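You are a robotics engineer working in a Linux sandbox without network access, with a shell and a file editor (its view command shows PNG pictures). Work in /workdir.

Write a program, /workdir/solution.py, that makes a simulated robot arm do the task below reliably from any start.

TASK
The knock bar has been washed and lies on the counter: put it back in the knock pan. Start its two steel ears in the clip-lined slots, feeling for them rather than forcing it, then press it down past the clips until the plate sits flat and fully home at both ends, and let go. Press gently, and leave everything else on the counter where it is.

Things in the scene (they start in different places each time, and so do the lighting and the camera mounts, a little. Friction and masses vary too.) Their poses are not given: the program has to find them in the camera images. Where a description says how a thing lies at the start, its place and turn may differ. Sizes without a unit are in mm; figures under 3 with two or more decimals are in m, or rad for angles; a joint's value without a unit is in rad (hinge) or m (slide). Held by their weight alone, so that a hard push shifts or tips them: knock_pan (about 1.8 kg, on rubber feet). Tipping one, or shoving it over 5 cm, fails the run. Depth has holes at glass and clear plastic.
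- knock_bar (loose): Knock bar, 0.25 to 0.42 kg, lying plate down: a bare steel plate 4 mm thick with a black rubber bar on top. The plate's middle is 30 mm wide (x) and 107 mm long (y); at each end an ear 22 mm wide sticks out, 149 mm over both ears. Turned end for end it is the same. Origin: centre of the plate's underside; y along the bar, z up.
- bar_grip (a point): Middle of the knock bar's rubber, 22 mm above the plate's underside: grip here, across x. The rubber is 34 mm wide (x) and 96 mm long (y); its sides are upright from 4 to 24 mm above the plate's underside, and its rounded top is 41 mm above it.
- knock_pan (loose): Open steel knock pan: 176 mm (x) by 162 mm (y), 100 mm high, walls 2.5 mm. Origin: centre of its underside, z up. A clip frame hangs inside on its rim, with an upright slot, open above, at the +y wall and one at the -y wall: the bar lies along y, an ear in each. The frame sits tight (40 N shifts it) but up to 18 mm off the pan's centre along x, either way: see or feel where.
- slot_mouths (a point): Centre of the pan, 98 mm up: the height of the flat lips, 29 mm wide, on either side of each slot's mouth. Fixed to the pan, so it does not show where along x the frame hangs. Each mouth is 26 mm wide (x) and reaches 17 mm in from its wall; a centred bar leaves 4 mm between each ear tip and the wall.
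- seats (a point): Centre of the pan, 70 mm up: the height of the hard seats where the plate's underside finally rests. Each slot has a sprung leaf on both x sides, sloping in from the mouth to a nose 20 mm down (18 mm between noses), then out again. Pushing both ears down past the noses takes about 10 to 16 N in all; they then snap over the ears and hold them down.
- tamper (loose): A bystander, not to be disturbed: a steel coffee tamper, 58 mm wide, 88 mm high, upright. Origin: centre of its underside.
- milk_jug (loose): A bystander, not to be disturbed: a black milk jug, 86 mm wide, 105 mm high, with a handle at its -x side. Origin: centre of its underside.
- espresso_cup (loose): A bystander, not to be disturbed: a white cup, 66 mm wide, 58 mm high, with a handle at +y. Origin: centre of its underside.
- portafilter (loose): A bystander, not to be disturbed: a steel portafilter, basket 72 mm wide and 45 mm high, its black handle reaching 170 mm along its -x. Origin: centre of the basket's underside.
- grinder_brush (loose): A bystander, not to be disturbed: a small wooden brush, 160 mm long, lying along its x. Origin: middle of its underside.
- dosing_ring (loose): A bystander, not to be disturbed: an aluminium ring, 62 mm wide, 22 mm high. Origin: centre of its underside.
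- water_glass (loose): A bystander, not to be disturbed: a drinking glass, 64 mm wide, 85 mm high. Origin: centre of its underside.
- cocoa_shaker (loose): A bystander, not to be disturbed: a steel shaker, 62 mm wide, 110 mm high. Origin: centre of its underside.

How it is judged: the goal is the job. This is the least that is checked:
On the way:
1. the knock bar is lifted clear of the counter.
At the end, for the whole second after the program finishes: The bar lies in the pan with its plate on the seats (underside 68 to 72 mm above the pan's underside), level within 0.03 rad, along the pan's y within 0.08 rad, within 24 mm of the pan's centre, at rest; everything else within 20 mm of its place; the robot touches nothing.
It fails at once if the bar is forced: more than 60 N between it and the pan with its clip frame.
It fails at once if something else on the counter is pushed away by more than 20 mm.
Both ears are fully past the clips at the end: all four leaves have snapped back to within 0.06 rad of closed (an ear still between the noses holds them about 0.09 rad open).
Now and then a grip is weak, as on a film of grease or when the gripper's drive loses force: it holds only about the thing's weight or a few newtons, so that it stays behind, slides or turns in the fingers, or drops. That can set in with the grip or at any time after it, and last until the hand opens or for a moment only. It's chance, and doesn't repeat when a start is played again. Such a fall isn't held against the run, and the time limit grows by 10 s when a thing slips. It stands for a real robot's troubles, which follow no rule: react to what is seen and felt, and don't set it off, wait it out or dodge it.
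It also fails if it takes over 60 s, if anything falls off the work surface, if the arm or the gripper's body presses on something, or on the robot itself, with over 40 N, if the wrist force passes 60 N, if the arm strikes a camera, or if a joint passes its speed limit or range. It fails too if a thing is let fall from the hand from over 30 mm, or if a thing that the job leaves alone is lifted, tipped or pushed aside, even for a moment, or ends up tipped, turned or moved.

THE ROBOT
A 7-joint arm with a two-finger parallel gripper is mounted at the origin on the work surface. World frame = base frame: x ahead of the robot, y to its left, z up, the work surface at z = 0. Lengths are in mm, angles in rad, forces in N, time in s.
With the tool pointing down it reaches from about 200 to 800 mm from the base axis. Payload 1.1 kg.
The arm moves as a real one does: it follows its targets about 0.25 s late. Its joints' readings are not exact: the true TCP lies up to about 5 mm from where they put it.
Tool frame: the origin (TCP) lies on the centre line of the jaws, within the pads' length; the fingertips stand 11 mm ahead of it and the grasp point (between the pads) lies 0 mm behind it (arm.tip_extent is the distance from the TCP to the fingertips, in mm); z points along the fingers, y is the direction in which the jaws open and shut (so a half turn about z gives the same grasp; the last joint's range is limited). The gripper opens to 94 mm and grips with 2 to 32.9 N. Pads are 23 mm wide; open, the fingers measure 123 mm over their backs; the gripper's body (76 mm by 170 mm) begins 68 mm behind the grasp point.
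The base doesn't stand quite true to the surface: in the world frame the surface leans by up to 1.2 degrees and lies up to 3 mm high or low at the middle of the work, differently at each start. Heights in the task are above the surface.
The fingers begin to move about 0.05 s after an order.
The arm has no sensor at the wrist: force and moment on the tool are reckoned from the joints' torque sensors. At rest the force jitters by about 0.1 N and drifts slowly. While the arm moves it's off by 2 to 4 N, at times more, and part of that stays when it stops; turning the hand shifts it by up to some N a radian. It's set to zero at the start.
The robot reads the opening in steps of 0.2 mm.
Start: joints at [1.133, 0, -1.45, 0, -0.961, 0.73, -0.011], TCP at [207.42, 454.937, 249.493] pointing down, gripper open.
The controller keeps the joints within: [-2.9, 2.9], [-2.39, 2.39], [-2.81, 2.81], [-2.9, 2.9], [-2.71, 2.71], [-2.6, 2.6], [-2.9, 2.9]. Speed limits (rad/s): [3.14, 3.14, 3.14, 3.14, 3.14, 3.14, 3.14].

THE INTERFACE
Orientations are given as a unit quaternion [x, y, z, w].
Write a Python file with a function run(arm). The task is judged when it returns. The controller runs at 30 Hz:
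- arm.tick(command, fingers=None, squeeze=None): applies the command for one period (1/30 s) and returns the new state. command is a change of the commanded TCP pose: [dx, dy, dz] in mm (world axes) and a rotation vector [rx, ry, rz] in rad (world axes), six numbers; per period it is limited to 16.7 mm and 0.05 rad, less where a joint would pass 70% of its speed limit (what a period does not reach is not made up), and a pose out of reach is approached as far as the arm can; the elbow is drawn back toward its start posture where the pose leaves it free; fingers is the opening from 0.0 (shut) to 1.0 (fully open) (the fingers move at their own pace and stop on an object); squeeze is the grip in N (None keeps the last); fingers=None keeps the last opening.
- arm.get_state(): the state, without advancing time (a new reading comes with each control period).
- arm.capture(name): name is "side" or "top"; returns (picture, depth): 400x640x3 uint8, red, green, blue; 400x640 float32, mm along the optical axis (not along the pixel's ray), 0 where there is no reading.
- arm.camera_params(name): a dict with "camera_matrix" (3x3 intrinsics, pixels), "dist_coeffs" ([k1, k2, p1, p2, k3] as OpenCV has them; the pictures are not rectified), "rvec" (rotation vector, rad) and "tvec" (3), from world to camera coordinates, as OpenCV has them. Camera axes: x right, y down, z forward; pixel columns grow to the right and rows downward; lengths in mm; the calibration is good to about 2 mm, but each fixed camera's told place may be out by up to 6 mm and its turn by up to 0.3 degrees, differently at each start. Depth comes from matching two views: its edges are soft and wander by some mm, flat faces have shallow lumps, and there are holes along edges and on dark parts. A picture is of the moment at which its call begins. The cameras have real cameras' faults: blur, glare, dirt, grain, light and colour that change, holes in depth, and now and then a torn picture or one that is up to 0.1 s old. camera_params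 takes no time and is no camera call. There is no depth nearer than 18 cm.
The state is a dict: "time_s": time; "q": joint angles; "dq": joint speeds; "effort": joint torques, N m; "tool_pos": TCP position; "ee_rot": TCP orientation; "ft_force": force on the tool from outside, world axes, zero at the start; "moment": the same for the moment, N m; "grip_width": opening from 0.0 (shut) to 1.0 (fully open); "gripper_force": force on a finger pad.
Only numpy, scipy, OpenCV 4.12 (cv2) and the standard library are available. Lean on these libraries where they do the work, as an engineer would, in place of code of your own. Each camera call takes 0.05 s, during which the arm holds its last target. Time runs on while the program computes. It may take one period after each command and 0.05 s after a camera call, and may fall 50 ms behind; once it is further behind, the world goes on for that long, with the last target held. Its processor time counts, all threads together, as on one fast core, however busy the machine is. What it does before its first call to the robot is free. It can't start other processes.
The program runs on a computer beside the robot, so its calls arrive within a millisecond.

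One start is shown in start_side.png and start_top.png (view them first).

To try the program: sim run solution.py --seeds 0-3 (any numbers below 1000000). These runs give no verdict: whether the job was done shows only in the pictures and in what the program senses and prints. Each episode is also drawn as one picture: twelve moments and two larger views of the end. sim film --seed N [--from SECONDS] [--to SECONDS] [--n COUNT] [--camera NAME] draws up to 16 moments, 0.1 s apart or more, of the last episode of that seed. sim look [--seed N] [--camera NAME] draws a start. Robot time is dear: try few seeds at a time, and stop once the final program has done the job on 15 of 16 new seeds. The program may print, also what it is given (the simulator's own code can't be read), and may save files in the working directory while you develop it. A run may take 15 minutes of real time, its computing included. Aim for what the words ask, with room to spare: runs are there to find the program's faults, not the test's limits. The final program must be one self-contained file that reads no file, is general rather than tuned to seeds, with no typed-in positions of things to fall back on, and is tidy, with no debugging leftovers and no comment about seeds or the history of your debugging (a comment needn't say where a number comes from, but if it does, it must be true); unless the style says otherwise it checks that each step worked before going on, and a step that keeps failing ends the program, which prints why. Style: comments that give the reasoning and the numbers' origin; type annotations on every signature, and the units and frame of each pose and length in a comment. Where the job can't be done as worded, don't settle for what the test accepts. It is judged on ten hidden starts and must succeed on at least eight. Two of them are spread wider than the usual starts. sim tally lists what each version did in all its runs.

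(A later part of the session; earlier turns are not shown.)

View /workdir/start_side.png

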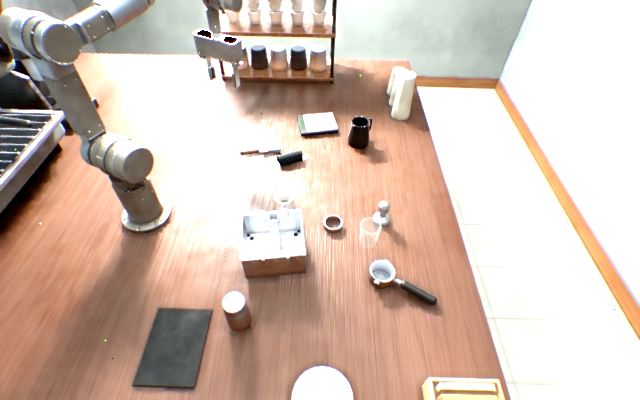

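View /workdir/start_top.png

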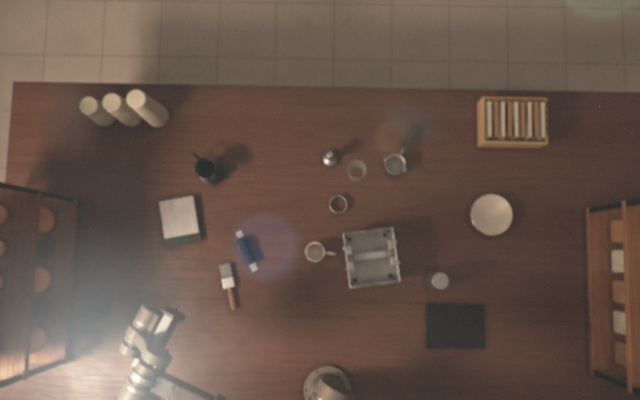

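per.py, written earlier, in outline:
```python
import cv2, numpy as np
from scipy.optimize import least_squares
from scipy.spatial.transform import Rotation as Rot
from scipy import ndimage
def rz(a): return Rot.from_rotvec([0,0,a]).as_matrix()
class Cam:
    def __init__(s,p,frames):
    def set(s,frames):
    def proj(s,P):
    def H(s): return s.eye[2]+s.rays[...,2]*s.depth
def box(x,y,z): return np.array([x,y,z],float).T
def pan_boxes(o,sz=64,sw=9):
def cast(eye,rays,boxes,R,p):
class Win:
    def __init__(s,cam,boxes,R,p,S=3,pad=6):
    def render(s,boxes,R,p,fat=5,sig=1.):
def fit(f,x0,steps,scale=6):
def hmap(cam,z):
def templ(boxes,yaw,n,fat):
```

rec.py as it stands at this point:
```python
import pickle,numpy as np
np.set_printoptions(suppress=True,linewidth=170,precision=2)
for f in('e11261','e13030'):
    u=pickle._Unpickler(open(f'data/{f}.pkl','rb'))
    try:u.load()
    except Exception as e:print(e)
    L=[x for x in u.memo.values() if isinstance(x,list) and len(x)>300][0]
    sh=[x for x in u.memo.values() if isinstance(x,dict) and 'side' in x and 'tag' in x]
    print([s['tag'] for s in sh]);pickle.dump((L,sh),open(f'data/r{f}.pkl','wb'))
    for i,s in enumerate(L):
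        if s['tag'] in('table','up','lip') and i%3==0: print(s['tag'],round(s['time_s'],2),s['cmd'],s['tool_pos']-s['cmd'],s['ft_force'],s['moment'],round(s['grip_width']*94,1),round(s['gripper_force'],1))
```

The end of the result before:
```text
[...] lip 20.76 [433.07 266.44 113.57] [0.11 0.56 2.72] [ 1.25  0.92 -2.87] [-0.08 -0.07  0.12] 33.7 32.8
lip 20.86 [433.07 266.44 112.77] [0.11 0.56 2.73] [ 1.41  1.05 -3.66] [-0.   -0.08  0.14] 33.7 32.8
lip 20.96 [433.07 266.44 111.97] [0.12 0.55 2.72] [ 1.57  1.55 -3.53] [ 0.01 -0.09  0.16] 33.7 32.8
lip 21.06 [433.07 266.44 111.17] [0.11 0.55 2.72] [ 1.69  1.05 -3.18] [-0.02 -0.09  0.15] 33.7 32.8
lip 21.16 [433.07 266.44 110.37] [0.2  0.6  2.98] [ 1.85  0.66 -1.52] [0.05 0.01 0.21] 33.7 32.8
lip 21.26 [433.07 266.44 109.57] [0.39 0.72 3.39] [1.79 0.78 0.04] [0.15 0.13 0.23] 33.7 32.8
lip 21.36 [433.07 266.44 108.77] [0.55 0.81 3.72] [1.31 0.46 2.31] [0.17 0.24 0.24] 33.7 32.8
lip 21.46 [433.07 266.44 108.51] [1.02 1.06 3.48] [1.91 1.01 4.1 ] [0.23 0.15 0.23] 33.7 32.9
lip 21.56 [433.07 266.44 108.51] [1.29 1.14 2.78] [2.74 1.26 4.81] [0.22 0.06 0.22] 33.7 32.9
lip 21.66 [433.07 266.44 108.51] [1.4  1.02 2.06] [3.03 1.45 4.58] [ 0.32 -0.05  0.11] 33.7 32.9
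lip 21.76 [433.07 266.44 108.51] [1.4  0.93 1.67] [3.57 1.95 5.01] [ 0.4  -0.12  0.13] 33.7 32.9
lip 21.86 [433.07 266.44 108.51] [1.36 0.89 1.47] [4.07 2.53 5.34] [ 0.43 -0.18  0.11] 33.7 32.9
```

```bash
cd /workdir; rm data/e1*.pkl; cat > rec.py <<'E'
import pickle,numpy as np,cv2
from per import *
np.set_printoptions(suppress=True,linewidth=190,precision=2)
for f in('e11261','e13030'):
    L,sh=pickle.load(open(f'data/r{f}.pkl','rb'))
    for tag,n in(('lift',30),('end',30),('off',39)):
        for s in [s for s in L if s['tag']==tag][:n:2]: print(s['tag'],round(s['time_s'],2),s['cmd'],s['tool_pos']-s['cmd'],s['ft_force'],round(s['grip_width']*94,1),round(s['gripper_force'],1),s['dq']*100,s['effort'][:4])
rows=[]
for d in sh[1:]:
    row=[]
    for c in('top','side'):
        cam=Cam(d[c+'_p'],d[c]);u,v=cam.proj(d['state']['tool_pos'])[0].astype(int);sl=np.s_[v-55:v+45,u-50:u+50]
        H=cam.H();h=cv2.applyColorMap(np.clip(np.nan_to_num(H),0,255).astype(np.uint8),cv2.COLORMAP_TURBO);h[np.isnan(H)]=0
        row+=[cv2.resize(cam.im[sl][...,::-1].astype(np.uint8),(450,450),interpolation=cv2.INTER_CUBIC),cv2.resize(h[sl],(450,450),interpolation=0)]
    rows.append(np.hstack(row))
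cv2.imwrite('pics/a.png',np.vstack(rows))
E
python3 rec.py
```

View /workdir/pics/a.png

```text
lift 9.64 [656.82 119.15  20.14] [ 0.54 -0.19 -4.39] [1.73 0.6  8.02] 33.7 29.2 [ 0.04 -0.09 -0.07  0.07  0.11 -0.01 -0.01] [  7.08 -28.29  13.96  -0.07]
lift 9.71 [656.83 119.13  22.42] [ 0.53 -0.17 -6.67] [1.68 0.67 7.99] 33.7 29.2 [ 0.05  0.02 -0.05 -0.09  0.03 -0.02 -0.  ] [  7.09 -28.46  14.    -0.04]
lift 9.78 [656.85 119.08  26.91] [  0.5   -0.11 -11.17] [1.59 0.56 8.13] 33.7 29.2 [-0.07  0.07  0.01  0.01 -0.01 -0.07  0.08] [  7.13 -30.25  14.62  -0.04]
lift 9.84 [656.88 119.    33.47] [  0.47  -0.04 -17.74] [1.68 0.52 8.13] 33.7 29.2 [ 0.04  0.15 -0.    0.05 -0.04  0.05 -0.04] [  7.07 -35.16  16.1   -0.14]
lift 9.91 [656.91 118.91  41.91] [ -0.42  -0.06 -26.09] [2.52 0.55 1.06] 33.7 27.4 [-0.08 -1.44 -0.58 -0.11 -5.47  4.63 -0.03] [  7.38 -39.07  18.58   0.15]
lift 9.97 [656.96 118.79  51.97] [ -3.97  -0.49 -35.32] [ 0.7  -1.64 -3.4 ] 33.7 28.9 [ -0.09  -5.17   1.29   0.13 -11.12  11.52   0.05] [  8.44 -47.09  25.18   0.97]
lift 10.04 [657.   118.66  63.34] [ -5.85  -0.64 -41.81] [-0.44  0.03 -4.91] 33.7 29.2 [  0.01 -11.67   8.68  -0.03  -9.15  11.04   0.07] [  6.94 -48.94  26.97   0.53]
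lift 10.11 [657.06 118.52  75.68] [ -4.56  -0.26 -44.58] [ 0.64  0.96 -2.66] 33.7 29.2 [  0.03 -16.18  13.91  -0.13  -8.62  13.56  -0.03] [  5.96 -44.73  24.12   0.5 ]
lift 10.18 [657.11 118.37  88.61] [ -2.51   0.39 -44.82] [-0.91  0.24 12.53] 30.2 29.9 [  0.68 -21.67  21.25   1.59 -10.48  21.91   0.21] [  7.18 -41.81  22.28   1.29]
lift 10.24 [657.16 118.22 101.74] [  1.53   1.47 -42.15] [ 2.76 -0.27  0.79] 8.9 0.0 [  1.23 -18.87  17.24   0.79  -9.48  15.66  -0.07] [  5.64 -35.81  19.58   0.57]
lift 10.31 [657.22 118.07 114.68] [  1.18   1.68 -43.39] [ 1.63 -0.58 -0.1 ] 2.2 0.0 [  0.45 -15.    14.92   0.31 -13.84  22.16  -0.09] [  5.45 -38.19  21.61   0.83]
lift 10.38 [657.27 117.93 127.01] [  0.13   1.65 -44.49] [ 0.9   0.65 -0.9 ] 0.6 0.0 [ -0.13 -14.51  17.69  -0.21 -12.26  22.28   0.  ] [  3.65 -40.39  23.48   0.44]
lift 10.44 [657.32 117.8  138.39] [ -0.06   1.75 -43.65] [ 1.07  0.55 -1.69] 0.5 0.0 [ -0.29 -14.3   20.82  -0.2  -11.58  23.39   0.05] [  2.65 -40.52  23.68   0.28]
lift 10.51 [657.36 117.69 148.44] [  0.16   1.91 -40.92] [ 0.62  0.53 -0.81] 0.5 0.0 [ -0.11 -13.55  22.18  -0.08 -10.93  23.37   0.06] [  1.44 -39.07  23.03   0.29]
lift 10.57 [657.4  117.59 156.88] [  0.4    2.08 -36.79] [ 1.28 -0.55 -0.48] 0.5 0.0 [  0.05 -11.96  22.13  -0.09  -9.81  23.29   0.06] [  1.11 -37.93  22.21   0.74]
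end 22.64 [ 481.07 -235.58  103.44] [0.17 0.31 0.48] [ 0.2   1.96 -0.24] 0.5 0.0 [ 0.14  0.12 -0.1   0.    0.    0.04  0.03] [-2.52 -9.43  9.77 -1.75]
end 22.71 [ 481.08 -235.6   106.25] [ 0.17  0.34 -2.33] [ 0.35  2.02 -0.21] 0.5 0.0 [ 0.14 -0.05 -0.04 -0.03 -0.08 -0.03  0.01] [-2.49 -9.58  9.93 -1.76]
end 22.77 [ 481.09 -235.64  111.62] [ 0.15  0.37 -7.7 ] [ 0.26  1.93 -0.35] 0.5 0.0 [-0.05  0.04  0.09 -0.02 -0.03  0.04  0.04] [ -2.53 -11.4   11.1   -1.69]
end 22.84 [ 481.11 -235.7   119.08] [  0.13   0.44 -15.17] [ 0.27  1.97 -0.23] 0.5 0.0 [ 0.03 -0.11  0.02 -0.06 -0.04  0.04  0.06] [ -2.54 -16.66  14.72  -1.72]
end 22.91 [ 481.14 -235.76  127.96] [ -0.44   0.77 -24.03] [ 0.41  1.39 -0.04] 0.5 0.0 [-0.02  0.02 -0.09  0.05 -0.22  8.63 -0.04] [ -2.37 -26.06  21.65  -1.53]
end 22.98 [ 481.16 -235.84  137.47] [ -2.2    1.73 -32.64] [ 0.47 -0.09 -0.87] 0.5 0.0 [ 0.08 -2.28  7.29  0.05 -7.83 11.81  0.1 ] [ -1.77 -35.56  25.05  -0.96]
end 23.04 [ 481.19 -235.9   146.77] [ -2.91   2.17 -36.61] [-0.68 -1.35 -1.36] 0.5 0.0 [ 0.06 -8.74 15.38  0.03 -9.64 14.16  0.01] [ -0.93 -35.47  25.08  -0.44]
end 23.11 [ 481.21 -235.97  155.03] [ -1.94   1.73 -35.65] [-0.75 -0.83 -1.09] 0.5 0.0 [ -0.04 -12.23  19.65   0.09  -9.56  16.     0.03] [ -1.43 -32.53  23.93  -0.63]
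end 23.18 [ 481.23 -236.01  161.52] [ -0.67   1.15 -31.48] [-1.46  1.07 -2.9 ] 0.5 0.0 [ -0.08 -12.65  20.49   0.03  -9.72  16.98   0.06] [ -2.53 -31.63  24.64  -1.17]
end 23.24 [ 481.24 -236.04  165.65] [  0.23   0.72 -25.29] [-1.35  1.02  0.26] 0.5 0.0 [  0.1  -11.06  19.22  -0.03  -9.44  16.61   0.13] [ -2.9  -28.54  22.4   -1.16]
end 23.31 [ 481.24 -236.05  167.08] [  0.7    0.49 -17.71] [ 0.07  1.15 -0.99] 0.5 0.0 [ 0.04 -8.75 16.48 -0.12 -8.16 14.59  0.03] [ -3.48 -28.42  22.07  -1.37]
end 23.38 [ 481.24 -236.05  167.08] [  0.93   0.38 -10.56] [-0.77  0.63 -0.56] 0.5 0.0 [ 0.03 -6.22 12.57 -0.07 -6.21 11.52  0.05] [ -3.31 -27.78  21.64  -1.01]
end 23.44 [ 481.24 -236.05  167.08] [ 0.97  0.36 -5.61] [-0.58  0.75 -0.53] 0.5 0.0 [ 0.11 -3.66  8.24 -0.04 -4.07  7.63 -0.09] [ -3.69 -27.68  21.47  -1.16]
end 23.51 [ 481.24 -236.05  167.08] [ 0.84  0.44 -2.74] [-0.58  1.   -0.26] 0.5 0.0 [-0.02 -1.81  4.44  0.08 -2.7   4.72 -0.04] [ -4.11 -28.21  21.75  -1.21]
end 23.57 [ 481.24 -236.05  167.08] [ 0.59  0.58 -1.32] [-0.   -0.11 -0.87] 0.5 0.0 [ 0.06 -0.87  2.25  0.04 -1.61  2.82 -0.09] [ -3.97 -29.06  22.05  -0.92]
off 17.34 [ 468.86 -228.99  132.18] [0.01 0.1  0.86] [-0.55  0.65 -0.57] 0.5 0.0 [ 0.04 -0.09  0.01 -0.02 -0.   -0.07  0.11] [-3.33 -8.47 10.09 -2.06]
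off 17.41 [ 469.4  -229.28  131.96] [-0.53  0.39  1.09] [-0.48  0.6  -0.64] 0.5 0.0 [-0.03  0.08 -0.01  0.01  0.19 -0.01 -0.04] [-3.05 -8.35 10.15 -2.04]
off 17.48 [ 470.43 -229.84  131.53] [-1.53  0.94  1.47] [-0.78  0.46 -0.69] 0.5 0.0 [-0.03  0.41  0.15 -0.03  0.14  0.02  0.05] [-2.68 -7.95 10.81 -1.87]
off 17.54 [ 471.86 -230.61  130.93] [-2.93  1.67  1.75] [-0.84  0.16 -0.92] 0.5 0.0 [-0.02  1.76 -0.1  -0.03  0.97 -0.05 -0.01] [-2.29 -7.57 12.57 -1.85]
off 17.61 [ 473.57 -231.53  130.22] [-4.54  2.55  1.66] [-1.45  0.59 -1.81] 0.5 0.0 [-0.03  3.33  0.02 -0.05  1.18 -0.13 -0.01] [-2.19 -7.79 16.22 -1.8 ]
off 17.68 [ 475.39 -232.51  129.45] [-6.26  3.48  0.97] [-1.7  -0.05 -1.86] 0.5 0.0 [-0.05  5.28 -0.    0.13  2.22  0.08 -0.06] [-1.68 -7.79 20.92 -1.58]
off 17.74 [ 477.18 -233.48  128.71] [-7.85  4.35 -0.23] [-2.62  1.4  -1.44] 0.5 0.0 [-0.11  7.3   2.48  0.05  2.02 -0.24 -0.17] [-2.16 -8.13 25.59 -1.89]
off 17.81 [ 478.76 -234.33  128.04] [-8.04  4.49 -0.49] [-1.85  1.77 -1.14] 0.5 0.0 [ 0.05  8.2   7.96 -0.02  3.59  2.38  0.02] [-2.48 -8.75 24.8  -2.17]
off 17.88 [ 480.   -235.    127.52] [-7.12  4.05  0.16] [-1.75  1.71 -1.93] 0.5 0.0 [ 0.09  8.43  9.51 -0.03  3.73  2.42 -0.02] [-2.41 -9.54 24.24 -2.18]
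off 17.94 [ 480.8  -235.43  127.19] [-5.58  3.29  0.76] [-0.34  1.   -0.93] 0.5 0.0 [ 0.05  7.97  9.   -0.12  3.22  2.03  0.02] [-2.48 -9.12 22.56 -2.18]
off 18.01 [ 481.07 -235.58  127.08] [-3.88  2.42  0.94] [ 0.07  0.74 -0.04] 0.5 0.0 [ 0.05  7.13  7.22  0.08  2.73  1.96 -0.06] [-2.4  -9.24 21.78 -2.07]
off 18.07 [ 481.07 -235.58  127.08] [-2.39  1.67  0.81] [0.47 1.39 0.19] 0.5 0.0 [-0.05  5.55  5.4  -0.09  2.22  1.56  0.07] [-2.8  -9.62 21.57 -2.38]
off 18.14 [ 481.07 -235.58  127.08] [-1.37  1.14  0.67] [0.58 1.16 0.03] 0.5 0.0 [-0.01  3.6   3.56  0.02  1.52  0.97 -0.08] [-2.79 -9.98 21.59 -2.36]
off 18.21 [ 481.07 -235.58  127.08] [-0.74  0.81  0.62] [-0.33  1.04 -0.7 ] 0.5 0.0 [ 0.04  1.96  2.18 -0.04  0.85  0.72 -0.05] [ -2.53 -10.16  22.3   -2.13]
off 18.27 [ 481.07 -235.58  127.08] [-0.36  0.62  0.67] [-0.13  0.69 -0.78] 0.5 0.0 [0.04 0.91 1.24 0.02 0.4  0.38 0.05] [-2.3  -9.84 22.21 -2.04]
off 18.34 [ 481.07 -235.58  127.08] [-0.13  0.51  0.74] [ 0.01 -0.04 -0.94] 0.5 0.0 [-0.02  0.38  0.69  0.05  0.42  0.33  0.07] [-1.97 -9.61 22.19 -1.78]
off 18.41 [ 481.07 -235.58  127.08] [0.01 0.44 0.81] [-0.02 -0.01 -0.65] 0.5 0.0 [0.05 0.22 0.4  0.01 0.1  0.21 0.06] [-1.96 -9.37 22.02 -1.77]
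off 18.48 [ 481.07 -235.58  127.08] [0.09 0.4  0.85] [ 0.1  -0.02 -0.38] 0.5 0.0 [-0.03  0.2   0.17  0.12  0.22  0.26 -0.03] [-1.99 -9.22 21.91 -1.8 ]
off 18.54 [ 481.07 -235.58  127.08] [0.13 0.38 0.86] [ 0.1   0.01 -0.26] 0.5 0.0 [-0.06  0.08  0.19 -0.03 -0.07  0.16 -0.09] [-1.98 -9.06 21.81 -1.78]
off 18.61 [ 481.07 -235.58  127.08] [0.15 0.36 0.87] [-0.06 -0.16 -0.32] 0.5 0.0 [ 0.02  0.26  0.08 -0.03  0.1   0.05 -0.  ] [-1.92 -9.14 21.91 -1.66]
lift 9.66 [594.94 -97.09  17.36] [-0.05 -1.83 -5.9 ] [-2.34 -3.69  7.91] 33.7 34.0 [-0.03 -0.01 -0.05  0.16 -0.03 -0.03 -0.06] [ -5.42 -30.34  15.27   0.79]
lift 9.72 [594.98 -97.1   19.63] [-0.1  -1.82 -8.17] [-2.11 -3.71  7.81] 33.7 34.0 [ 0.02  0.07 -0.04 -0.01  0.02 -0.01  0.09] [ -5.45 -30.46  15.32   0.73]
lift 9.79 [595.06 -97.1   24.1 ] [ -0.18  -1.82 -12.63] [-2.17 -3.64  7.85] 33.7 34.0 [ 0.03  0.02  0.09  0.06  0.03 -0.04  0.05] [ -5.38 -32.41  15.94   0.84]
lift 9.86 [595.19 -97.11  30.64] [ -0.37  -1.73 -19.13] [-1.29 -2.28  0.24] 33.7 32.9 [ 0.46 -0.73 -0.4   0.91 -1.9   0.26  0.04] [ -4.99 -36.45  18.22   0.9 ]
lift 9.93 [595.34 -97.12  39.04] [ -3.74  -1.06 -26.93] [-3.64  0.12 -3.  ] 33.7 32.8 [  0.38  -4.69  -0.29   0.44 -10.94  10.33   0.01] [ -3.8  -42.31  23.65   0.92]
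lift 9.99 [595.53 -97.13  49.05] [ -6.87  -0.52 -34.13] [-4.11 -0.19 -6.41] 33.7 32.8 [ 0.22 -9.6   3.93  0.26 -9.05  8.78 -0.1 ] [ -2.1  -44.75  28.47   1.26]
lift 10.06 [595.75 -97.14  60.37] [ -6.42  -0.62 -38.63] [-2.22  0.89 -4.69] 33.7 32.8 [  0.07 -14.08  11.03  -0.04  -7.32  10.74  -0.03] [ -1.57 -42.86  26.6    1.07]
lift 10.12 [595.98 -97.15  72.66] [ -4.31  -1.04 -40.96] [-2.49  0.16 -3.39] 33.7 32.8 [ -0.03 -16.81  14.71  -0.01  -9.29  13.99  -0.04] [  0.17 -40.51  25.2    1.32]
lift 10.19 [596.22 -97.16  85.53] [ -2.56  -1.38 -42.4 ] [-0.15  0.89 -3.87] 33.7 32.8 [ -0.   -18.13  15.93  -0.03 -11.41  16.92  -0.03] [  0.86 -39.23  24.17   1.14]
lift 10.26 [596.47 -97.18  98.6 ] [ -1.57  -1.58 -43.51] [-2.33  0.07 -4.18] 33.7 32.8 [ -0.02 -18.07  16.95   0.04 -12.91  19.36   0.  ] [  2.73 -38.83  25.23   1.58]
lift 10.32 [596.71 -97.19 111.47] [ -1.08  -1.69 -44.11] [-2.96 -0.04 -2.87] 33.7 32.8 [ -0.   -17.69  18.49   0.03 -13.55  21.14   0.11] [  4.13 -37.72  25.27   1.76]
lift 10.39 [596.94 -97.2  123.75] [ -0.75  -1.59 -43.83] [-2.33  0.09 -3.88] 33.7 32.8 [  0.15 -16.81  20.01   1.9  -13.51  22.43   0.09] [  5.36 -37.73  25.48   1.27]
lift 10.46 [597.15 -97.22 135.07] [ -0.48  -1.39 -42.43] [-0.99  1.36 -3.4 ] 33.7 32.8 [ -0.11 -15.7   21.39   0.41 -12.93  23.33   0.03] [  6.12 -36.99  24.8    0.79]
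lift 10.53 [597.34 -97.23 145.09] [ -0.27  -1.44 -39.82] [-2.51  1.62 -3.99] 33.7 32.8 [  0.07 -14.21  22.12  -0.06 -12.54  23.53  -0.  ] [  7.45 -36.79  25.5    0.81]
lift 10.59 [597.5  -97.23 153.49] [ -0.1   -1.5  -36.06] [-1.6   0.11 -4.5 ] 33.7 32.8 [ -0.05 -12.59  22.29  -0.08 -11.59  22.77   0.06] [  9.52 -36.48  25.14   1.09]
end 22.43 [433.08 266.44 108.85] [1.05 0.71 0.68] [4.2  2.49 4.9 ] 33.7 32.9 [-0.03  0.07 -0.09 -0.01 -0.05 -0.08  0.01] [-4.89 -4.65  5.07 -2.29]
end 22.49 [433.11 266.43 111.58] [ 1.01  0.72 -2.05] [4.22 2.49 5.16] 33.7 32.9 [-0.09 -0.    0.08 -0.1  -0.13 -0.16 -0.  ] [-4.77 -4.82  5.09 -2.36]
end 22.56 [433.18 266.43 116.8 ] [ 0.95  0.72 -7.25] [4.28 2.33 5.15] 33.7 32.9 [ 0.01 -0.06 -0.06  0.06  0.08 -0.04 -0.07] [-4.6  -6.49  6.26 -2.37]
end 22.62 [433.27 266.43 124.04] [  0.78   0.69 -14.48] [4.4  2.89 5.14] 33.7 32.9 [ 0.05 -0.1   0.15  0.17 -0.12  3.43 -0.29] [ -4.56 -11.35   9.96  -2.38]
end 22.69 [433.37 266.42 132.66] [ -0.89  -0.21 -23.2 ] [5.22 3.83 4.16] 33.7 32.9 [ 0.08  0.15 -0.12  0.08 -5.87  8.02  0.26] [ -4.75 -20.63  17.14  -2.53]
end 22.76 [433.49 266.41 141.89] [ -3.83  -1.85 -31.84] [4.61 3.08 0.03] 33.7 32.9 [  0.12  -1.01   6.11  -0.13 -10.02  12.48  -0.46] [ -4.56 -31.4   21.68  -2.37]
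end 22.82 [433.6  266.41 150.92] [ -6.36  -3.26 -37.34] [ 2.51  2.56 -4.64] 33.7 32.9 [ -0.01  -6.16  11.73   0.08 -11.2   14.7    0.07] [ -4.81 -35.11  25.97  -2.45]
end 22.89 [433.7  266.4  158.94] [ -6.02  -2.99 -37.74] [ 2.27  4.5  -4.48] 33.7 32.9 [ -0.01 -10.83  19.35   0.    -7.35  14.32   0.13] [ -5.78 -33.53  25.26  -2.96]
end 22.96 [433.78 266.4  165.23] [ -3.84  -1.64 -33.46] [ 1.94  4.57 -3.44] 33.7 32.9 [  0.07 -12.51  22.52  -0.03  -7.64  15.91  -0.  ] [ -6.17 -30.46  23.2   -2.97]
end 23.02 [433.83 266.39 169.25] [ -1.97  -0.49 -26.55] [ 0.9   5.11 -3.4 ] 33.7 32.9 [  0.1  -11.43  21.19   0.07  -8.31  16.26  -0.06] [ -6.91 -28.57  22.38  -3.38]
end 23.09 [433.85 266.39 170.63] [ -0.85   0.19 -18.38] [ 1.63  5.69 -2.78] 33.7 32.9 [ 0.02 -9.01 17.83 -0.   -7.46 14.29 -0.01] [ -7.33 -27.35  21.29  -3.38]
end 23.16 [433.85 266.39 170.63] [ -0.2    0.45 -10.95] [ 1.76  3.36 -3.61] 33.7 32.9 [-0.15 -6.41 13.13 -1.62 -5.82 10.98  0.03] [ -6.39 -27.43  21.75  -2.59]
end 23.23 [433.85 266.39 170.63] [ 0.23  0.34 -5.89] [ 4.05  3.48 -4.  ] 33.7 32.9 [ 0.04 -3.8   8.41 -0.3  -3.64  7.36 -0.07] [ -6.54 -27.79  21.38  -2.18]
end 23.29 [433.85 266.39 170.63] [ 0.26  0.35 -2.97] [ 3.04  3.56 -3.27] 33.7 32.9 [ 0.03 -1.81  4.84 -0.   -2.46  4.9  -0.03] [ -6.96 -27.9   21.65  -2.22]
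end 23.36 [433.85 266.39 170.63] [ 0.09  0.27 -1.52] [ 2.36  3.28 -3.74] 33.7 32.9 [ 0.04 -0.75  2.45 -0.   -1.49  2.62  0.1 ] [ -7.1  -28.72  22.43  -2.11]
off 17.36 [420.71 260.22 135.85] [0.2  0.32 0.86] [ 0.84  3.35 -2.68] 33.7 32.8 [-0.04 -0.1  -0.08 -0.07 -0.06 -0.08 -0.02] [ 7.28 -7.64  9.99  0.9 ]
off 17.43 [421.26 260.49 135.62] [-0.35  0.04  1.09] [ 0.76  3.33 -2.85] 33.7 32.8 [-0.01 -0.03 -0.02  0.06  0.03 -0.18 -0.04] [ 7.09 -7.55 10.09  0.87]
off 17.49 [422.3  261.02 135.18] [-1.37 -0.47  1.48] [ 0.85  3.31 -2.66] 33.7 32.8 [-0.05  0.43 -0.04 -0.06  0.33  0.19 -0.01] [ 7.11 -7.07 10.49  0.97]
off 17.56 [423.75 261.75 134.57] [-2.76 -1.16  1.8 ] [ 0.41  3.47 -2.6 ] 33.7 32.8 [-0.07  1.56  0.07  0.05  0.91  0.14  0.05] [ 6.86 -6.46 11.94  0.87]
off 17.62 [425.47 262.61 133.84] [-4.38 -1.97  1.76] [ 0.59  3.84 -2.8 ] 33.7 32.8 [ 0.02  3.46  0.07 -0.01  1.46  0.07 -0.01] [ 6.52 -6.23 14.81  0.79]
off 17.69 [427.32 263.54 133.06] [-6.08 -2.82  1.17] [ 0.85  3.78 -3.75] 33.7 32.8 [ 0.04  5.3  -0.05  0.13  2.22 -0.03  0.04] [ 6.18 -6.6  19.41  0.78]
off 17.76 [429.13 264.45 132.3 ] [-7.71 -3.63  0.  ] [ 0.73  4.79 -3.66] 33.7 32.8 [ 0.01  7.37  1.2   0.11  2.04  0.17 -0.11] [ 5.24 -6.78 24.07  0.55]
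off 17.82 [430.73 265.26 131.63] [-8.3  -3.82 -0.57] [ 0.98  5.3  -2.95] 33.7 32.8 [-0.09  8.29  6.79  0.06  3.29  0.05  0.  ] [ 4.41 -7.55 23.65  0.65]
off 17.89 [431.99 265.89 131.1 ] [-7.37 -3.18 -0.01] [ 1.57  4.87 -3.02] 33.7 32.8 [ 0.    8.53  9.26 -0.05  4.25  2.54 -0.15] [ 3.94 -7.96 22.6   0.73]
off 17.96 [432.8  266.3  130.76] [-5.86 -2.21  0.64] [ 0.64  4.29 -3.8 ] 33.7 32.8 [ 0.03  8.09  8.94  0.02  3.69  1.7  -0.5 ] [ 3.31 -8.55 22.69  0.7 ]
off 18.02 [433.07 266.44 130.64] [-4.16 -1.19  0.89] [ 0.37  4.14 -3.6 ] 33.7 32.8 [-0.04  7.15  7.17 -0.12  2.98  1.8  -0.37] [ 2.48 -9.02 22.69  0.68]
off 18.09 [433.07 266.44 130.64] [-2.71 -0.34  0.8 ] [ 0.76  3.93 -3.78] 33.7 32.8 [-0.09  5.57  5.36 -0.06  1.93  1.43 -0.24] [ 1.88 -9.74 22.71  0.77]
off 18.16 [433.07 266.44 130.64] [-1.73  0.23  0.67] [ 1.23  2.94 -3.08] 33.7 32.8 [ 0.    3.59  3.41  0.03  1.31  1.   -0.19] [ 1.61 -9.72 22.37  1.15]
off 18.23 [433.07 266.44 130.64] [-1.16  0.59  0.61] [ 0.92  2.15 -2.99] 33.7 32.8 [-0.07  1.96  2.15 -0.04  0.81  0.66 -0.22] [ 1.22 -9.48 22.53  1.21]
off 18.29 [433.07 266.44 130.64] [-0.79  0.79  0.64] [ 1.5   2.24 -3.21] 33.7 32.8 [0.1  1.02 1.21 0.1  0.68 0.54 0.1 ] [ 0.49 -9.2  22.59  1.34]
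off 18.36 [433.07 266.44 130.64] [-0.57  0.93  0.72] [ 1.13  2.31 -2.84] 33.7 32.8 [-0.03  0.48  0.64 -0.06  0.28  0.15  0.11] [-0.37 -8.72 22.51  1.32]
off 18.43 [433.07 266.44 130.64] [-0.45  1.    0.78] [ 0.9   2.34 -2.82] 33.7 32.8 [ 0.02  0.21  0.37 -0.11  0.24  0.24 -0.12] [-1.1  -8.68 22.61  1.25]
off 18.49 [433.07 266.44 130.64] [-0.34  1.05  0.84] [ 0.77  2.28 -2.88] 33.7 32.8 [0.03 0.16 0.27 0.02 0.08 0.13 0.01] [-1.84 -8.65 22.69  1.25]
off 18.56 [433.07 266.44 130.64] [-0.31  1.08  0.85] [ 0.78  2.14 -3.05] 33.7 32.8 [-0.05  0.1   0.15 -0.01  0.07  0.26 -0.03] [-2.7  -8.61 22.69  1.21]
off 18.62 [433.07 266.44 130.64] [-0.27  1.09  0.85] [ 0.83  2.17 -3.03] 33.7 32.8 [0.03 0.08 0.08 0.04 0.23 0.01 0.07] [-3.41 -8.7  22.78  1.26]
```

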